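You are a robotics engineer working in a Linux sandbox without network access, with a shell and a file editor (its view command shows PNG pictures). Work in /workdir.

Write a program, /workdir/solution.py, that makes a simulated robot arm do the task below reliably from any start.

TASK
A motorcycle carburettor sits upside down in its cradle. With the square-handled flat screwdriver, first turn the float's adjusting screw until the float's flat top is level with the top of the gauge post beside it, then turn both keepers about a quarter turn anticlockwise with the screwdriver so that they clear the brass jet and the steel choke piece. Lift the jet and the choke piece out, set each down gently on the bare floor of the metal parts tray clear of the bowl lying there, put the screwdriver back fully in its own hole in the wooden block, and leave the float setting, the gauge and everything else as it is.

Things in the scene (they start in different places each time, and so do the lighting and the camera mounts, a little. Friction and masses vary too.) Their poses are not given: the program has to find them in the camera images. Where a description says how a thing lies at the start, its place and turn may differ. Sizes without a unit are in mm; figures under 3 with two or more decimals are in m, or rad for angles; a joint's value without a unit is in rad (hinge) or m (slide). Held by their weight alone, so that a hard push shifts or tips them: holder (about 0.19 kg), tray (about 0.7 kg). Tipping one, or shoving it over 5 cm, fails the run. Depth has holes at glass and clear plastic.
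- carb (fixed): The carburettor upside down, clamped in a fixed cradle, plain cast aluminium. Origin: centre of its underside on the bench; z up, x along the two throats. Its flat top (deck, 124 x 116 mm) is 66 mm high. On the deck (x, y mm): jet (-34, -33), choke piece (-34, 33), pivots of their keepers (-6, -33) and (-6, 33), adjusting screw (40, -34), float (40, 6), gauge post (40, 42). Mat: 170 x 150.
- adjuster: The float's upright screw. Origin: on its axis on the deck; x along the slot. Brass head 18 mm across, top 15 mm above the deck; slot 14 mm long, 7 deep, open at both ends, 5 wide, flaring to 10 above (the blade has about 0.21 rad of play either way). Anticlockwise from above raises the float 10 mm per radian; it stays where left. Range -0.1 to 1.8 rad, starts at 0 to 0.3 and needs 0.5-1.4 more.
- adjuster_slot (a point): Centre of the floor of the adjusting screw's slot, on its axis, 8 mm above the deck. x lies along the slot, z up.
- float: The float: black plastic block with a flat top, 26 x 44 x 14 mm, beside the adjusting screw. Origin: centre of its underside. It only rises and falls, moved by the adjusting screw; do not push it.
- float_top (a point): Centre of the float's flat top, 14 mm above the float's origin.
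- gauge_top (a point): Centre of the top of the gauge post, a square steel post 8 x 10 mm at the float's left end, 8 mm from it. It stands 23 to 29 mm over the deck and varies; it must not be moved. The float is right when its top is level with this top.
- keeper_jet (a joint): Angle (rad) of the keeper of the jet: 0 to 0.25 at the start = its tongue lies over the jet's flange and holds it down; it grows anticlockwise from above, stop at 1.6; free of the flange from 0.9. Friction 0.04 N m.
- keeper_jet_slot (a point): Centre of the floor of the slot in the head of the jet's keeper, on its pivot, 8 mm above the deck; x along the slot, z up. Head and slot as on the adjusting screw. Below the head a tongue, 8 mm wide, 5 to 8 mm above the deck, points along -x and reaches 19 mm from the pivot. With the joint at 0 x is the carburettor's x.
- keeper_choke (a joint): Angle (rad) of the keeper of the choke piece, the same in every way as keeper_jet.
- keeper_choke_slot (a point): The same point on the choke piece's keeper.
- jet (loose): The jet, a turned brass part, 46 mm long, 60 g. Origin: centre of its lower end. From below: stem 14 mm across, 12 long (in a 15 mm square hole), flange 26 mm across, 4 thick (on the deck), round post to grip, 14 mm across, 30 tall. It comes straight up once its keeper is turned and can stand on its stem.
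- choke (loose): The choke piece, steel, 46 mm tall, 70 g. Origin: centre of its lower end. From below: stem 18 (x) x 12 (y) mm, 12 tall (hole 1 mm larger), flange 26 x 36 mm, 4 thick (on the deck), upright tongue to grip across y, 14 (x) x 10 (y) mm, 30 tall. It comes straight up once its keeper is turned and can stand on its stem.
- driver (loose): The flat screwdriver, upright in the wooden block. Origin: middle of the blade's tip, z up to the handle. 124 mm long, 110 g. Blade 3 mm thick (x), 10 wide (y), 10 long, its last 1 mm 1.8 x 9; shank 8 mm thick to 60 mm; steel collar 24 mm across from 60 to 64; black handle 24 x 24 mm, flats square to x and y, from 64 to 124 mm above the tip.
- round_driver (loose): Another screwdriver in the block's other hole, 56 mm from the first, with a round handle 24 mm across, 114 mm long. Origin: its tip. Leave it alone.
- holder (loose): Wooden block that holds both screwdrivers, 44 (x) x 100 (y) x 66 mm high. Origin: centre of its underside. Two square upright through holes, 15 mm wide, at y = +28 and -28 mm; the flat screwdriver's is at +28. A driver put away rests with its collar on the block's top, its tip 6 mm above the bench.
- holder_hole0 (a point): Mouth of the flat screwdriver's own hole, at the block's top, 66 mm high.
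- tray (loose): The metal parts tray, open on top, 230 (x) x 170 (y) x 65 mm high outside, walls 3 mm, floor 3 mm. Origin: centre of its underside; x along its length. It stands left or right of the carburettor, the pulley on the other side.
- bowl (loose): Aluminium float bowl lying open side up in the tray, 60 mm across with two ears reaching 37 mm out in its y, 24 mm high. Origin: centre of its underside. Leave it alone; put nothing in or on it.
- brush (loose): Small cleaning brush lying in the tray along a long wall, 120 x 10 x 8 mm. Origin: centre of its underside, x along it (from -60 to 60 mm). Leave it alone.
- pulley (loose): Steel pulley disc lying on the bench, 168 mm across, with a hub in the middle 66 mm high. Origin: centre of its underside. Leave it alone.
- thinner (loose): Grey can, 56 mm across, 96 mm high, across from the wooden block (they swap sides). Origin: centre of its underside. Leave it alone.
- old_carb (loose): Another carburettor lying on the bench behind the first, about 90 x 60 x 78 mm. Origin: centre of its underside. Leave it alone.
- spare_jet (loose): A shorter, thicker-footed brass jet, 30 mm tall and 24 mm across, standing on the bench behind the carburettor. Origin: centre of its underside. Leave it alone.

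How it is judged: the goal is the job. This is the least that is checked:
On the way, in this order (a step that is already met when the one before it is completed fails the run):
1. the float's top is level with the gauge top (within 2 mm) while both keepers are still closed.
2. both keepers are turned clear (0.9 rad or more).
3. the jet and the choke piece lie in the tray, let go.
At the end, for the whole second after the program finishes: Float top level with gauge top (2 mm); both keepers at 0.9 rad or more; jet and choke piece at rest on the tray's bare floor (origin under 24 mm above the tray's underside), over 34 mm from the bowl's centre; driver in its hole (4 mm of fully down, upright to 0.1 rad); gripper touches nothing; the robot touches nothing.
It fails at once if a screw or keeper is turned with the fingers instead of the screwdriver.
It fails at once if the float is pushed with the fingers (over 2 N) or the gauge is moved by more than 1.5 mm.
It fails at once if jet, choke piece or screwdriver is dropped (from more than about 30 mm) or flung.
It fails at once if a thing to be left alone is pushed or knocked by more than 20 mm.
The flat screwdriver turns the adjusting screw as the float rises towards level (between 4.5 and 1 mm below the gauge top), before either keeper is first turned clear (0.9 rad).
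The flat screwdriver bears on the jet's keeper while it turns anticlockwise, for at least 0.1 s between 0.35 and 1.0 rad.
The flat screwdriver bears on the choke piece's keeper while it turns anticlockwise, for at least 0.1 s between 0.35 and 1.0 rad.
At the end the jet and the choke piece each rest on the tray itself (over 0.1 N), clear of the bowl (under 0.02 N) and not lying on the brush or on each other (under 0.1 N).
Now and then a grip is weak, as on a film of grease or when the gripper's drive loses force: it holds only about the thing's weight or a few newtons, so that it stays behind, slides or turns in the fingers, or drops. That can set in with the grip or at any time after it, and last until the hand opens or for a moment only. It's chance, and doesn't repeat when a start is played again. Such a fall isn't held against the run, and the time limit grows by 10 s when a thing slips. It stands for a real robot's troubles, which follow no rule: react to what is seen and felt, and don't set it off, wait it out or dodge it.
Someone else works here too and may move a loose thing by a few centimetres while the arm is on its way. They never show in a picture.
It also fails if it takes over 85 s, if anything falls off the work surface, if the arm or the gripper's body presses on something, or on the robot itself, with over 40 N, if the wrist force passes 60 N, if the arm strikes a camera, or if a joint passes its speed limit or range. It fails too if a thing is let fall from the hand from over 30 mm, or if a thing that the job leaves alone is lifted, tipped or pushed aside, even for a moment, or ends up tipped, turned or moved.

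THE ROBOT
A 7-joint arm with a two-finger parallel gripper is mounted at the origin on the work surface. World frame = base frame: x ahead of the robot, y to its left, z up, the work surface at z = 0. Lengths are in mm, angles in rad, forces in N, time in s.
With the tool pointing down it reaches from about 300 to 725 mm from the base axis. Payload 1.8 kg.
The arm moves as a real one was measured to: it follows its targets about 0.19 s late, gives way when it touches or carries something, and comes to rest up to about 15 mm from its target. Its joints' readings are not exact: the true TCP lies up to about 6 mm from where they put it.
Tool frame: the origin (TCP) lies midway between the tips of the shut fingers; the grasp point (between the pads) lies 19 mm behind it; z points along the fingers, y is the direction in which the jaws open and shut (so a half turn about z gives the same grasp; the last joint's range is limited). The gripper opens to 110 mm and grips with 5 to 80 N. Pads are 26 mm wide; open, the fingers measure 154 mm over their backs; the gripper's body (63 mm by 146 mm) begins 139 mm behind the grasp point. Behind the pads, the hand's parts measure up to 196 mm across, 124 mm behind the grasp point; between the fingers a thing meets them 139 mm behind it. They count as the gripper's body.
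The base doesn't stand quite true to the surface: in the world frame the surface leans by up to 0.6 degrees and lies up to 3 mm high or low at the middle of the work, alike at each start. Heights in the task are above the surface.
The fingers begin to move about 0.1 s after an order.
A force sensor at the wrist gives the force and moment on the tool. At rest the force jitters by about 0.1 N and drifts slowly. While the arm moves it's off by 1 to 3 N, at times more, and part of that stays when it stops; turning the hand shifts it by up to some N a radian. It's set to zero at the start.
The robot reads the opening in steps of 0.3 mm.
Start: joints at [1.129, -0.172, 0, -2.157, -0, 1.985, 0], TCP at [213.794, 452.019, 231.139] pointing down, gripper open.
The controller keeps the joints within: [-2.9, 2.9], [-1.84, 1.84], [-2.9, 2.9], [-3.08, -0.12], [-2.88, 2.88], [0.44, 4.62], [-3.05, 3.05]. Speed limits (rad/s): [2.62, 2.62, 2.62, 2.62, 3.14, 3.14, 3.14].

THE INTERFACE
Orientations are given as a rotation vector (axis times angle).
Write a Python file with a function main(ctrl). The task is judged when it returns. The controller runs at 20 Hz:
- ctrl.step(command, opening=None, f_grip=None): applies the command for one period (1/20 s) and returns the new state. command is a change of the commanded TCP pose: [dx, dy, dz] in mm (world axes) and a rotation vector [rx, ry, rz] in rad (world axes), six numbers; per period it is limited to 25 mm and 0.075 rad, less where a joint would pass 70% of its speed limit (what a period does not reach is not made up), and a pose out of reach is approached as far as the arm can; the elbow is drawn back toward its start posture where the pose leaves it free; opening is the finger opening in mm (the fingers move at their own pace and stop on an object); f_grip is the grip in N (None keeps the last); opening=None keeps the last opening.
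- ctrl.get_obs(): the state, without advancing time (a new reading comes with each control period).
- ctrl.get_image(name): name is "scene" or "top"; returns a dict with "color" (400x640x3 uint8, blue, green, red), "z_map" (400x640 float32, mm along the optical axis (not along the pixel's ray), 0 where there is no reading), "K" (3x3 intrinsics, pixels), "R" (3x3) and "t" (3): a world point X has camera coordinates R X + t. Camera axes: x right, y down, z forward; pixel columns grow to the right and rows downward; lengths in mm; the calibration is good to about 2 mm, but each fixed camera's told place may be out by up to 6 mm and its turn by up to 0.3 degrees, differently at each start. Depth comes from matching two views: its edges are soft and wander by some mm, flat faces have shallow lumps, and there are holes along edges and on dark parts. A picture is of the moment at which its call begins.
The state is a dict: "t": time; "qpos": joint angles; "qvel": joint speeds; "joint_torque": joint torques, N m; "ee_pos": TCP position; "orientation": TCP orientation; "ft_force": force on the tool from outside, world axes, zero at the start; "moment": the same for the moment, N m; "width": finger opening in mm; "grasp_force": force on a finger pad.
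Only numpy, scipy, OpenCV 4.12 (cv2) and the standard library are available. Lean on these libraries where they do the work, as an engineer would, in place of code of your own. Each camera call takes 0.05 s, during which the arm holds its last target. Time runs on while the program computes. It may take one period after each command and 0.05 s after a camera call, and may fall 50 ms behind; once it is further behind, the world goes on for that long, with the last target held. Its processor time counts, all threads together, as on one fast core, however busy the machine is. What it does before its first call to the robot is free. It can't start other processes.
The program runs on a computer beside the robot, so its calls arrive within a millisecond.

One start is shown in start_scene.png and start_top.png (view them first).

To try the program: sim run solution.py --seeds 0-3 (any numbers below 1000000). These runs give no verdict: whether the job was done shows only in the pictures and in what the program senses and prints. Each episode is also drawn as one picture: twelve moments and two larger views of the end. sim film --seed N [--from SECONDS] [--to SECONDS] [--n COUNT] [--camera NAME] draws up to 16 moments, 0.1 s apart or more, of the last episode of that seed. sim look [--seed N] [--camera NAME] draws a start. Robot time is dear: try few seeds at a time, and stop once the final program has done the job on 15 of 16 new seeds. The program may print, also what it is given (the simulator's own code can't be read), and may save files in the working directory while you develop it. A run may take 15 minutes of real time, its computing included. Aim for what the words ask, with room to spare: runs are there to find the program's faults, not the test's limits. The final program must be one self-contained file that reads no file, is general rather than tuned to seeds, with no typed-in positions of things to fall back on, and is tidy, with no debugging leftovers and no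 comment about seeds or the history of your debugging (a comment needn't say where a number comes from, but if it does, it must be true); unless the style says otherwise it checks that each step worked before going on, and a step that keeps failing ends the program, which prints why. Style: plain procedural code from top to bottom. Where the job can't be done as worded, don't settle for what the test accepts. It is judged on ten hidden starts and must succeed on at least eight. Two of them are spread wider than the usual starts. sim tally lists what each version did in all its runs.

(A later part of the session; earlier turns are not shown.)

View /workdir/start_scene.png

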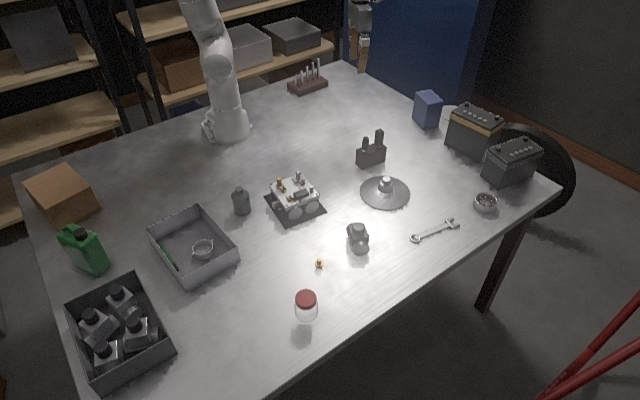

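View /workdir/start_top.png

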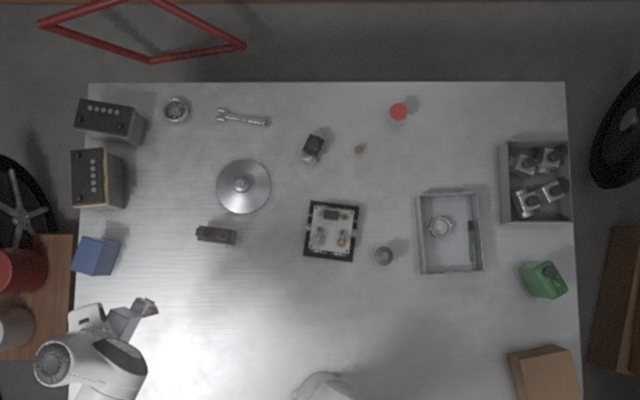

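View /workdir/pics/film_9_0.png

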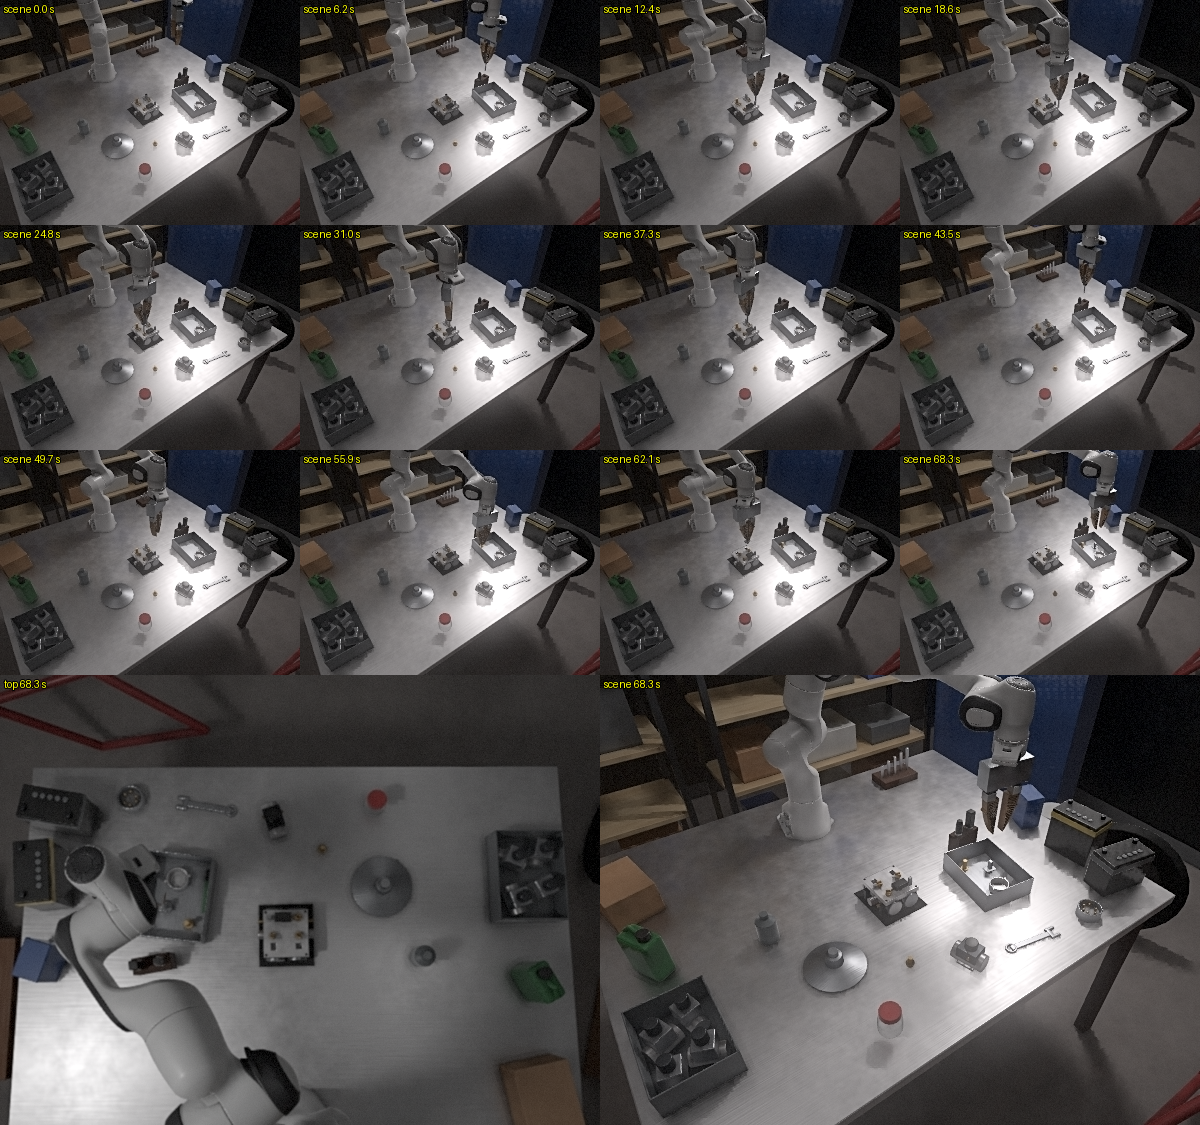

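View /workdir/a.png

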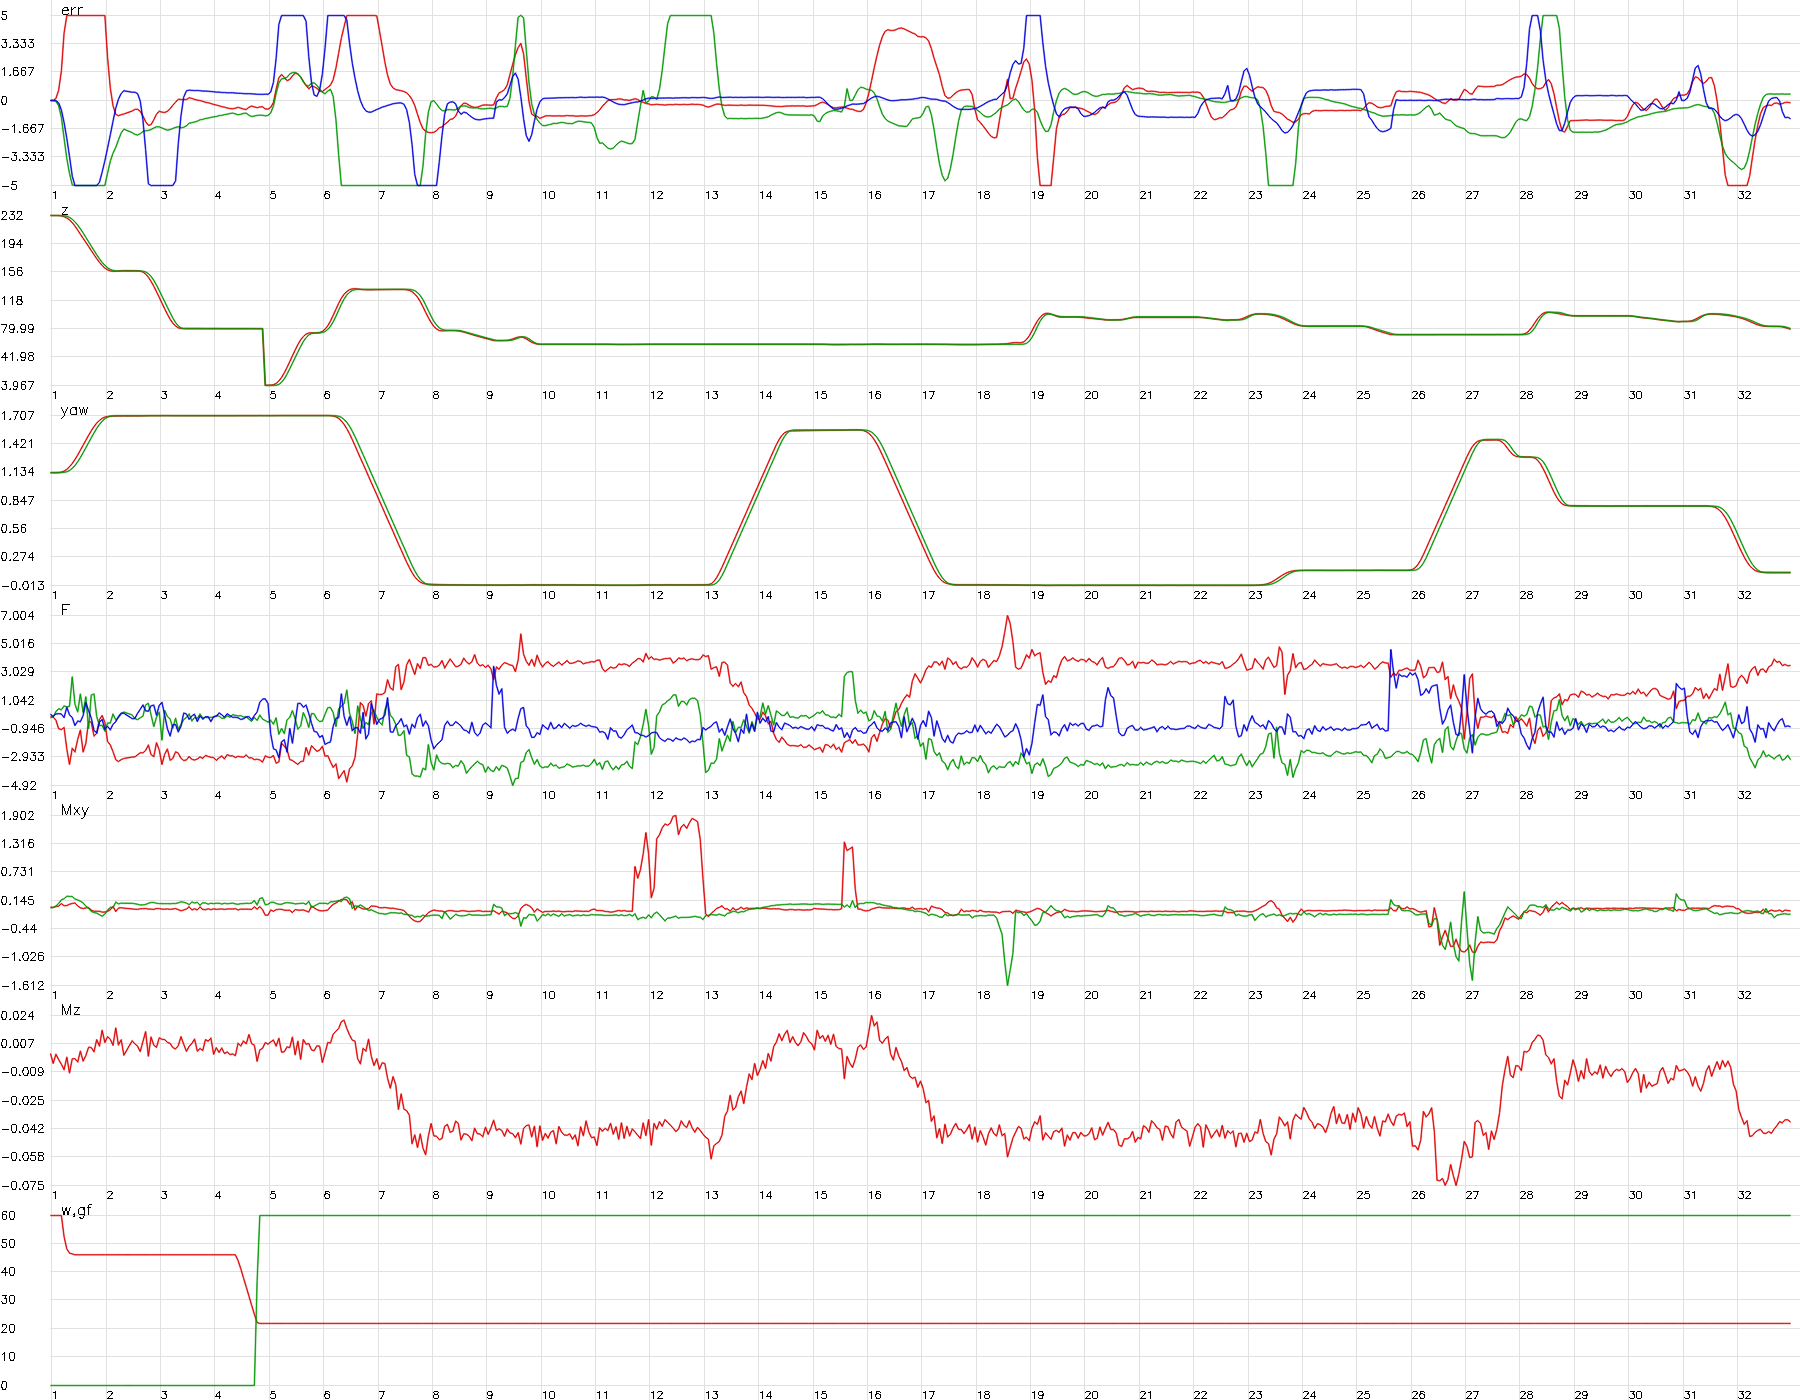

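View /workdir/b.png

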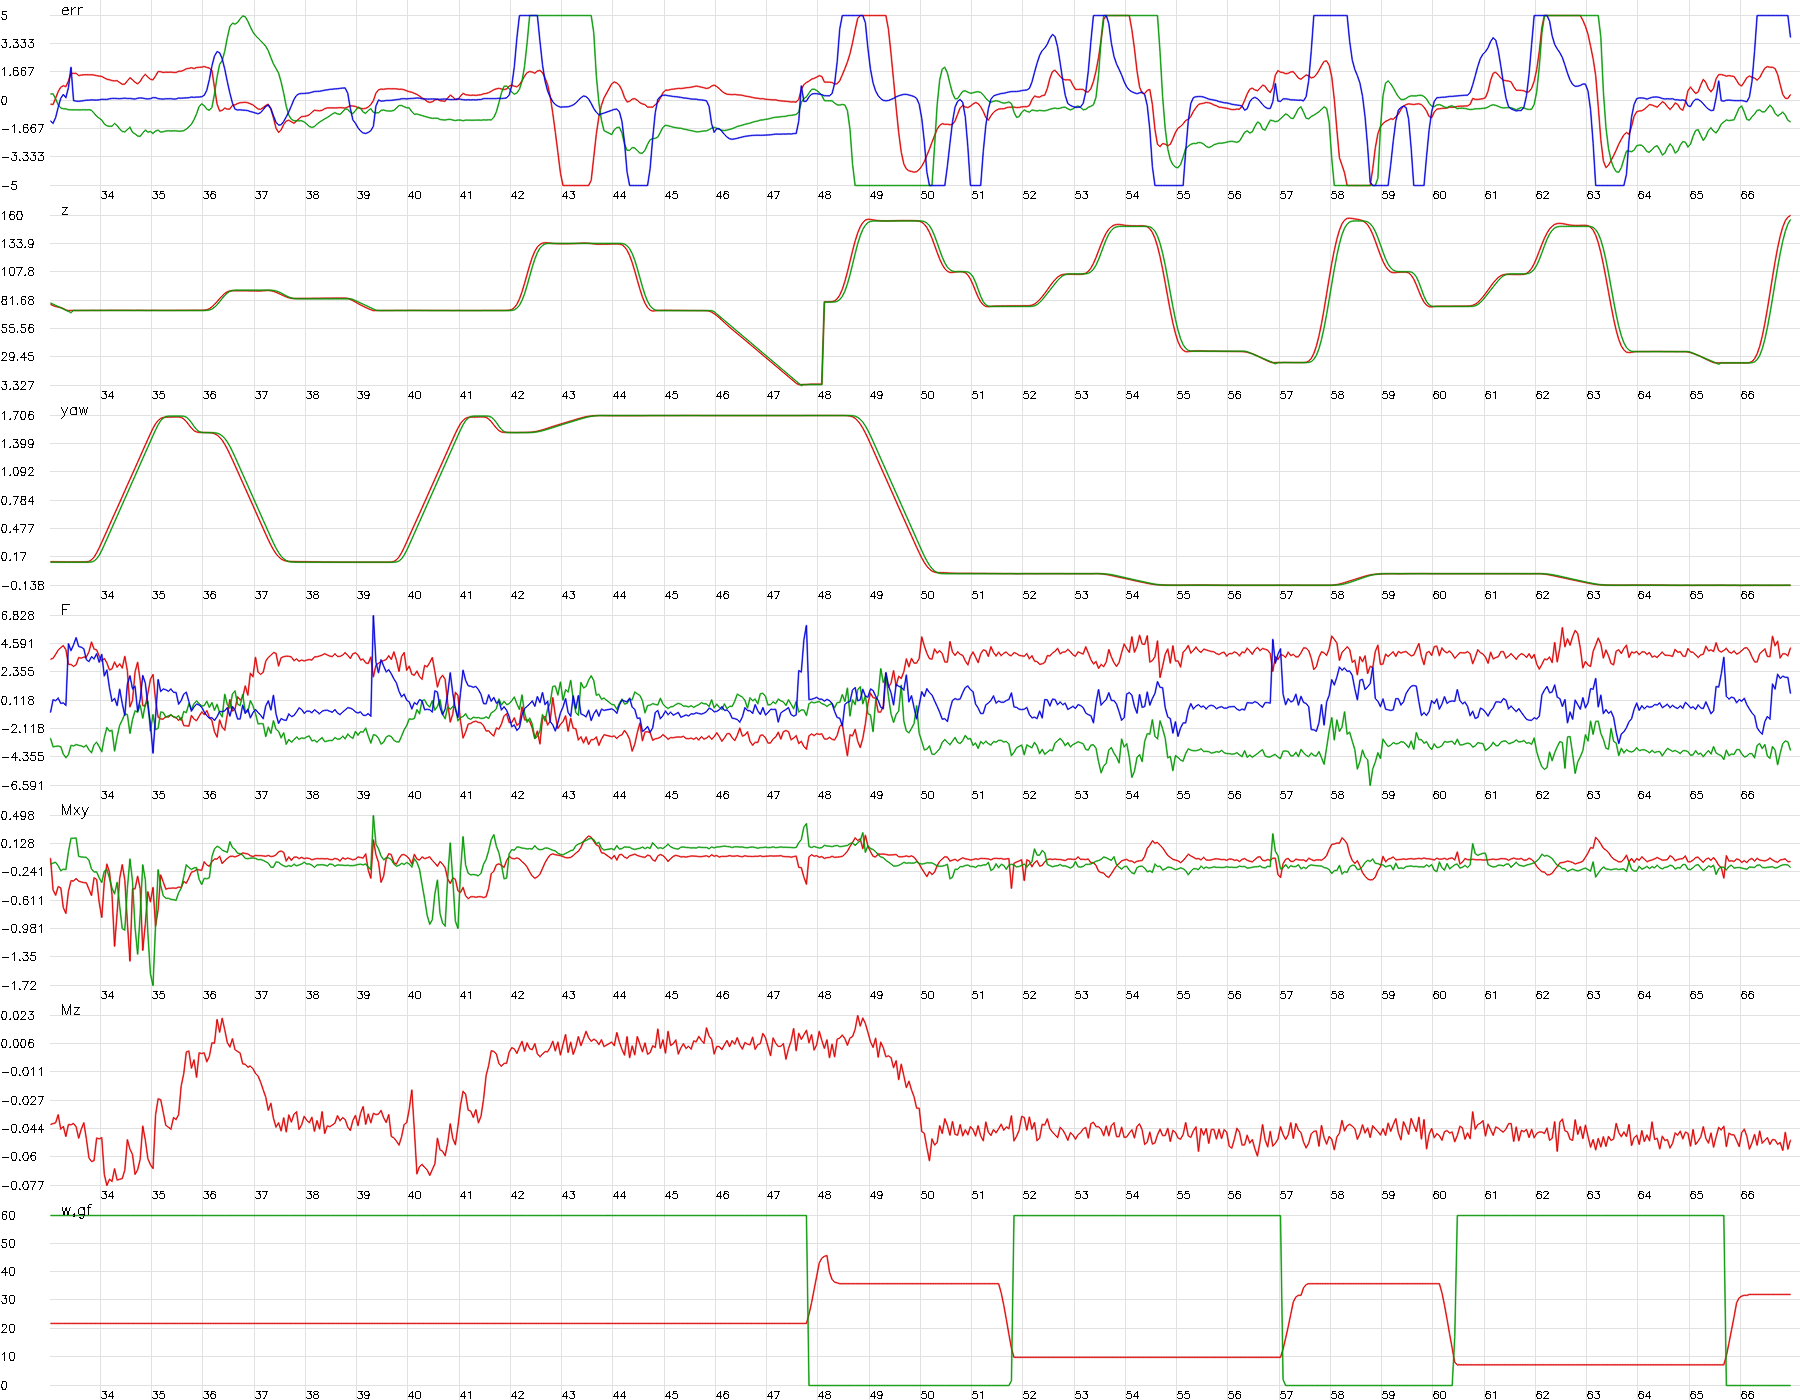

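```bash
cd /workdir; cat > lq.py <<'E'
import sys,pickle,numpy as np;from scipy.spatial.transform import Rotation as Ro
np.set_printoptions(precision=2,suppress=True,linewidth=170)
L,I=pickle.load(open('d/log_%s.pkl'%sys.argv[1],'rb'))
for w in sys.argv[2:]:
  a,b=map(float,w.split(':'));print()
  for o,c,tip,k in L:
    if a<=o['t']<=b:
        R=Ro.from_rotvec(o['orientation']);X=R.apply([1,0,0]);print('%.2f'%o['t'],o['ee_pos']+R.apply(tip),'%.3f'%np.arctan2(X[1],X[0]),o['ft_force'],o['moment'][:2],'%.3f'%(-R.inv().apply(o['moment'])[2]),'%.1f %.1f'%(o['width'],o['grasp_force']))
E
python3 lq.py 1798 9:9.4 20.2:20.7 30.6:31.2 25.8:28 39.6:41.9
```

```text

9.02 [487.86  74.8   66.22] -0.009 [ 3.51 -3.61 -0.68] [-0.08 -0.15] -0.045 21.9 60.0
9.07 [487.85  74.81  65.23] -0.009 [ 3.25 -3.87 -0.88] [-0.08 -0.15] -0.042 21.9 60.0
9.12 [487.87  74.77  64.23] -0.009 [ 2.5  -3.94  3.44] [-0.07  0.06] -0.037 21.9 60.0
9.17 [488.28  74.83  64.19] -0.010 [ 3.39 -3.6   2.11] [-0.1   0.02] -0.043 21.9 60.0
9.22 [488.58  74.91  64.22] -0.009 [ 3.23 -3.85  1.49] [-0.13  0.01] -0.042 21.9 60.0
9.27 [488.65  74.92  64.22] -0.009 [ 3.53 -3.51  1.86] [-0.08 -0.01] -0.043 21.9 60.0
9.32 [488.76  74.89  64.35] -0.009 [ 3.69 -3.58 -0.82] [-0.09 -0.17] -0.046 21.9 60.0
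9.37 [489.05  74.91  64.58] -0.009 [ 3.63 -3.71 -1.25] [-0.11 -0.12] -0.042 21.9 60.0

20.22 [512.03  66.85  93.15] -0.012 [ 3.54 -3.39 -0.68] [-0.09 -0.15] -0.047 21.9 60.0
20.27 [512.22  66.9   92.83] -0.012 [ 3.87 -3.51 -0.79] [-0.08 -0.18] -0.041 21.9 60.0
20.32 [512.4   66.96  92.41] -0.012 [ 4.05 -3.34 -0.77] [-0.08 -0.19] -0.045 21.9 60.0
20.37 [512.37  66.96  91.91] -0.012 [ 3.39 -3.74  1.08] [-0.07 -0.11] -0.042 21.9 60.0
20.42 [512.54  66.99  91.84] -0.012 [ 3.3  -3.49  1.95] [-0.06  0.04] -0.038 21.9 60.0
20.47 [512.64  66.98  91.86] -0.012 [ 3.39 -3.64  1.37] [-0.08 -0.  ] -0.042 21.9 60.0
20.52 [512.67  66.98  91.87] -0.012 [ 3.41 -3.61  1.23] [-0.09 -0.01] -0.042 21.9 60.0
20.57 [512.73  67.01  91.94] -0.012 [ 3.67 -3.58 -0.06] [-0.1  -0.08] -0.044 21.9 60.0
20.62 [512.86  67.02  92.08] -0.012 [ 4.   -3.49 -1.2 ] [-0.09 -0.15] -0.051 21.9 60.0
20.67 [513.18  67.06  92.42] -0.012 [ 4.03 -3.45 -1.42] [-0.09 -0.16] -0.052 21.9 60.0

30.62 [512.01  29.95  91.52] 0.792 [ 1.3  -0.51 -0.91] [-0.03 -0.04] -0.006 21.9 60.0
30.67 [511.86  29.97  91.18] 0.792 [ 1.22 -0.48 -0.73] [-0.02 -0.01] -0.011 21.9 60.0
30.72 [512.02  30.02  90.87] 0.792 [ 1.13 -0.18 -0.8 ] [-0.01 -0.04] -0.016 21.9 60.0
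30.77 [512.32  30.07  90.51] 0.792 [ 1.18 -0.14 -0.62] [-0.01 -0.06] -0.013 21.9 60.0
30.82 [512.55  30.12  90.03] 0.792 [ 1.7  -0.47 -0.44] [-0.   -0.08] -0.013 21.9 60.0
30.87 [512.62  30.14  89.8 ] 0.792 [ 0.47 -0.51  2.24] [-0.07  0.28] -0.005 21.9 60.0
30.92 [512.73  30.16  89.83] 0.792 [ 0.97 -0.57  1.97] [-0.04  0.19] -0.008 21.9 60.0
30.97 [512.74  30.16  89.82] 0.792 [ 1.04 -0.51  1.83] [-0.06  0.16] -0.008 21.9 60.0
31.02 [512.75  30.17  89.84] 0.792 [ 1.05 -0.52  1.9 ] [-0.06  0.15] -0.007 21.9 60.0
31.07 [512.82  30.18  89.95] 0.792 [ 1.33 -0.52 -0.08] [-0.03  0.  ] -0.009 21.9 60.0
31.12 [513.09  30.21  90.33] 0.792 [ 1.35 -0.63 -1.18] [-0.02 -0.02] -0.012 21.9 60.0
31.17 [513.55  30.28  91.25] 0.792 [ 1.51 -0.3  -1.33] [-0.01 -0.05] -0.017 21.9 60.0

25.82 [512.56 -10.23  72.2 ] 0.140 [ 3.16 -2.64  2.75] [-0.02 -0.06] -0.034 21.9 60.0
25.87 [512.55 -10.24  72.21] 0.140 [ 3.25 -2.64  2.77] [-0.03 -0.07] -0.033 21.9 60.0
25.92 [512.55 -10.25  72.21] 0.140 [ 3.31 -2.55  2.68] [ 0.01 -0.06] -0.041 21.9 60.0
25.97 [512.57 -10.23  72.22] 0.142 [ 3.17 -2.7   2.98] [-0.03 -0.07] -0.038 21.9 60.0
26.02 [512.55 -10.25  72.21] 0.150 [ 3.16 -2.75  2.83] [-0.02 -0.1 ] -0.052 21.9 60.0
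26.07 [512.54 -10.24  72.21] 0.168 [ 3.18 -2.97  2.97] [-0.05 -0.15] -0.052 21.9 60.0
26.12 [512.53 -10.18  72.21] 0.199 [ 3.87 -3.25  2.51] [-0.08 -0.15] -0.054 21.9 60.0
26.17 [512.51 -10.07  72.22] 0.245 [ 3.44 -2.6   1.4 ] [-0.09 -0.14] -0.049 21.9 60.0
26.22 [512.46  -9.92  72.2 ] 0.300 [ 2.64 -1.72  1.52] [-0.08 -0.14] -0.032 21.9 60.0
26.27 [512.4   -9.78  72.21] 0.361 [ 2.8  -1.64  1.86] [-0.07 -0.14] -0.035 21.9 60.0
26.32 [512.35  -9.69  72.22] 0.424 [ 3.34 -2.64  1.56] [-0.4  -0.33] -0.034 21.9 60.0
26.37 [512.26  -9.92  72.21] 0.486 [ 3.35 -3.33  2.02] [-0.39 -0.36] -0.030 21.9 60.0
26.42 [512.15 -10.25  72.2 ] 0.547 [ 3.36 -2.06  2.09] [-0.   -0.23] -0.044 21.9 60.0
26.47 [512.05 -10.21  72.2 ] 0.609 [ 3.01 -1.76  2.15] [-0.25 -0.24] -0.072 21.9 60.0
26.52 [511.98 -10.14  72.23] 0.670 [ 3.06 -1.62  0.5 ] [-0.78 -0.54] -0.073 21.9 60.0
26.57 [511.9  -10.29  72.26] 0.732 [ 3.74 -2.6  -0.61] [-0.61 -0.78] -0.072 21.9 60.0
26.62 [511.86 -10.48  72.28] 0.794 [ 2.51 -1.02 -0.27] [-0.47 -0.87] -0.076 21.9 60.0
26.67 [511.97 -10.53  72.27] 0.856 [ 2.73 -0.8   0.39] [-0.64 -0.63] -0.072 21.9 60.0
26.72 [512.13 -10.58  72.27] 0.918 [ 1.17 -2.18  0.72] [-0.8 -0.3] -0.062 21.9 60.0
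26.77 [512.07 -10.73  72.25] 0.980 [ 2.13 -2.42 -0.5 ] [-0.8  -0.75] -0.070 21.9 60.0
26.82 [512.05 -10.88  72.27] 1.042 [ 1.4  -1.78 -1.35] [-0.65 -1.02] -0.076 21.9 60.0
26.87 [512.09 -10.94  72.26] 1.105 [ 0.99 -1.24 -1.4 ] [-0.82 -1.1 ] -0.069 21.9 60.0
26.92 [512.39 -11.    72.26] 1.167 [ 0.49 -1.27  0.31] [-0.91 -0.3 ] -0.059 21.9 60.0
26.97 [512.68 -11.05  72.24] 1.229 [-1.66 -2.35  2.85] [-0.92  0.32] -0.046 21.9 60.0
27.02 [512.6  -11.21  72.25] 1.289 [ 0.12 -2.64  0.55] [-0.88 -0.44] -0.051 21.9 60.0
27.07 [512.43 -11.32  72.24] 1.346 [ 2.58 -1.59 -1.03] [-0.78 -1.16] -0.060 21.9 60.0
27.12 [512.41 -11.33  72.27] 1.393 [ 2.91 -1.35 -2.63] [-0.92 -1.5 ] -0.060 21.9 60.0
27.17 [512.67 -11.34  72.28] 1.427 [ 0.02 -2.08 -0.11] [-0.93 -0.71] -0.038 21.9 60.0
27.22 [512.87 -11.4   72.25] 1.447 [-0.92 -1.54  1.19] [-0.8  -0.19] -0.036 21.9 60.0
27.27 [512.86 -11.46  72.26] 1.455 [-0.13 -1.31  0.46] [-0.71 -0.47] -0.038 21.9 60.0
27.32 [512.85 -11.46  72.25] 1.458 [-0.13 -1.31  0.2 ] [-0.73 -0.53] -0.045 21.9 60.0
27.37 [512.84 -11.47  72.25] 1.458 [-0.05 -1.38  0.09] [-0.72 -0.52] -0.044 21.9 60.0
27.42 [512.85 -11.46  72.25] 1.458 [-0.11 -1.36  0.25] [-0.72 -0.51] -0.053 21.9 60.0
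27.47 [512.85 -11.46  72.25] 1.459 [-0.15 -1.28  0.3 ] [-0.72 -0.53] -0.043 21.9 60.0
27.52 [512.86 -11.46  72.26] 1.459 [-0.03 -1.24  0.12] [-0.72 -0.55] -0.048 21.9 60.0
27.57 [512.93 -11.48  72.32] 1.459 [-0.41 -1.17 -0.77] [-0.67 -0.43] -0.041 21.9 60.0
27.62 [512.93 -11.54  72.31] 1.454 [-0.54 -0.58 -0.43] [-0.48 -0.36] -0.032 21.9 60.0
27.67 [512.96 -11.58  72.3 ] 1.437 [-1.19 -0.38 -0.57] [-0.37 -0.23] -0.017 21.9 60.0
27.72 [513.06 -11.56  72.31] 1.408 [-1.15  0.13 -0.32] [-0.22 -0.11] -0.007 21.9 60.0
27.77 [513.16 -11.44  72.32] 1.372 [-1.25 -0.01  0.5 ] [-0.25  0.01] 0.001 21.9 60.0
27.82 [513.26 -11.23  72.31] 1.336 [-0.64  0.03  0.14] [-0.21 -0.04] -0.010 21.9 60.0
27.87 [513.34 -10.95  72.31] 1.309 [-0.84 -0.63 -0.02] [-0.18 -0.09] -0.012 21.9 60.0
27.92 [513.4  -10.65  72.32] 1.294 [-0.1  -0.43 -0.35] [-0.21 -0.15] -0.005 21.9 60.0
27.97 [513.42 -10.5   72.32] 1.289 [-0.44 -0.27 -0.45] [-0.24 -0.22] -0.006 21.9 60.0

39.62 [467.4   57.45  72.42] 0.115 [ 3.66 -2.66  2.55] [-0.   -0.06] -0.035 21.9 60.0
39.67 [467.39  57.45  72.43] 0.116 [ 3.36 -2.72  2.22] [-0.01 -0.08] -0.048 21.9 60.0
39.72 [467.39  57.49  72.44] 0.123 [ 3.95 -3.03  1.82] [-0.12 -0.14] -0.049 21.9 60.0
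39.77 [467.39  57.62  72.47] 0.140 [ 3.29 -3.14  1.49] [-0.14 -0.16] -0.051 21.9 60.0
39.82 [467.36  57.77  72.48] 0.172 [ 2.41 -3.15  0.85] [-0.06 -0.15] -0.053 21.9 60.0
39.87 [467.37  57.77  72.52] 0.217 [ 3.58 -2.7   0.4 ] [-0.02 -0.13] -0.049 21.9 60.0
39.92 [467.33  57.7   72.52] 0.273 [ 3.91 -2.2   0.62] [-0.01 -0.14] -0.041 21.9 60.0
39.97 [467.27  57.64  72.51] 0.333 [ 2.5  -1.86  0.14] [-0.03 -0.12] -0.040 21.9 60.0
40.02 [467.22  57.63  72.52] 0.396 [ 2.83 -1.33  0.01] [-0.07 -0.13] -0.032 21.9 60.0
40.07 [467.19  57.41  72.53] 0.458 [ 2.19 -1.37 -0.55] [-0.14 -0.18] -0.021 21.9 60.0
40.12 [467.12  57.26  72.54] 0.520 [ 2.12 -1.31 -0.05] [-0.01 -0.07] -0.045 21.9 60.0
40.17 [467.06  57.27  72.55] 0.581 [ 2.44 -0.6  -0.2 ] [-0.07 -0.11] -0.070 21.9 60.0
40.22 [466.96  57.23  72.54] 0.643 [ 2.   -0.94  0.19] [-0.08 -0.2 ] -0.066 21.9 60.0
40.27 [466.85  57.18  72.51] 0.705 [1.8  0.12 0.09] [-0.04 -0.4 ] -0.065 21.9 60.0
40.32 [466.76  57.13  72.5 ] 0.767 [ 2.88  0.16 -0.62] [-0.06 -0.59] -0.067 21.9 60.0
40.37 [466.64  57.09  72.49] 0.829 [ 2.78 -0.22 -0.57] [-0.05 -0.81] -0.069 21.9 60.0
40.42 [466.59  57.05  72.49] 0.891 [ 3.11 -0.39 -0.62] [-0.04 -0.92] -0.073 21.9 60.0
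40.47 [466.63  57.02  72.49] 0.953 [ 3.51  0.11 -0.79] [-0.09 -0.86] -0.069 21.9 60.0
40.52 [466.73  57.03  72.49] 1.016 [ 2.39 -0.64  0.88] [-0.12 -0.52] -0.065 21.9 60.0
40.57 [466.78  57.02  72.47] 1.078 [ 1.19 -0.35  0.78] [-0.16 -0.35] -0.050 21.9 60.0
40.62 [466.7   56.95  72.47] 1.140 [ 1.84  0.18 -0.42] [-0.1  -0.78] -0.057 21.9 60.0
40.67 [466.67  56.93  72.48] 1.202 [ 2.11 -0.96 -1.  ] [-0.13 -0.91] -0.058 21.9 60.0
40.72 [466.66  56.92  72.48] 1.264 [ 1.78 -1.33 -0.56] [-0.18 -0.95] -0.061 21.9 60.0
40.77 [466.85  56.95  72.47] 1.327 [-0.1  -0.39  0.63] [-0.33 -0.31] -0.052 21.9 60.0
40.82 [467.01  56.96  72.45] 1.389 [-1.58 -0.56  2.31] [-0.39  0.14] -0.040 21.9 60.0
40.87 [466.92  56.91  72.45] 1.451 [-0.93 -0.37  0.68] [-0.32 -0.34] -0.049 21.9 60.0
40.92 [466.77  56.89  72.45] 1.512 [ 0.77 -0.41 -0.55] [-0.33 -0.88] -0.053 21.9 60.0
40.97 [466.76  56.91  72.48] 1.569 [ 0.5  -1.48 -1.22] [-0.48 -0.98] -0.042 21.9 60.0
41.02 [466.96  56.92  72.46] 1.617 [-1.5  -1.22  0.72] [-0.51 -0.23] -0.029 21.9 60.0
41.07 [467.12  56.88  72.44] 1.653 [-2.84 -1.16  2.51] [-0.44  0.22] -0.021 21.9 60.0
41.12 [467.04  56.91  72.42] 1.676 [-2.38 -0.93  1.71] [-0.55 -0.15] -0.023 21.9 60.0
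41.17 [467.02  56.91  72.43] 1.686 [-1.75 -1.3   1.28] [-0.59 -0.26] -0.032 21.9 60.0
41.22 [467.01  56.91  72.42] 1.689 [-1.69 -1.36  1.24] [-0.56 -0.28] -0.032 21.9 60.0
41.27 [467.02  56.91  72.43] 1.689 [-1.57 -1.21  1.16] [-0.56 -0.27] -0.036 21.9 60.0
41.32 [467.    56.91  72.42] 1.689 [-1.52 -1.24  1.22] [-0.57 -0.28] -0.032 21.9 60.0
41.37 [467.02  56.92  72.44] 1.690 [-1.62 -1.23  0.97] [-0.56 -0.29] -0.039 21.9 60.0
41.42 [467.04  56.91  72.45] 1.691 [-1.64 -1.3   0.6 ] [-0.56 -0.25] -0.035 21.9 60.0
41.47 [467.09  56.93  72.49] 1.690 [-1.88 -1.28 -0.13] [-0.57 -0.14] -0.025 21.9 60.0
41.52 [467.12  56.92  72.5 ] 1.685 [-2.29 -1.18 -0.14] [-0.56 -0.08] -0.012 21.9 60.0
41.57 [467.16  56.93  72.5 ] 1.668 [-2.28 -1.3   0.56] [-0.45  0.04] -0.006 21.9 60.0
41.62 [467.24  56.93  72.5 ] 1.640 [-2.52 -0.85  0.06] [-0.26  0.18] 0.002 21.9 60.0
41.67 [467.34  57.07  72.5 ] 1.603 [-2.68 -0.75  0.36] [-0.23  0.25] 0.002 21.9 60.0
41.72 [467.39  57.4   72.5 ] 1.568 [-2.05 -0.52 -0.1 ] [-0.15  0.1 ] 0.000 21.9 60.0
41.77 [467.41  57.94  72.51] 1.542 [-2.14  0.23  0.06] [-0.13  0.01] -0.005 21.9 60.0
41.82 [467.38  58.52  72.5 ] 1.527 [-1.72 -0.24 -0.63] [-0.15 -0.15] -0.007 21.9 60.0
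41.87 [467.35  58.91  72.52] 1.523 [-1.09  0.05 -0.38] [-0.18 -0.33] -0.005 21.9 60.0
```

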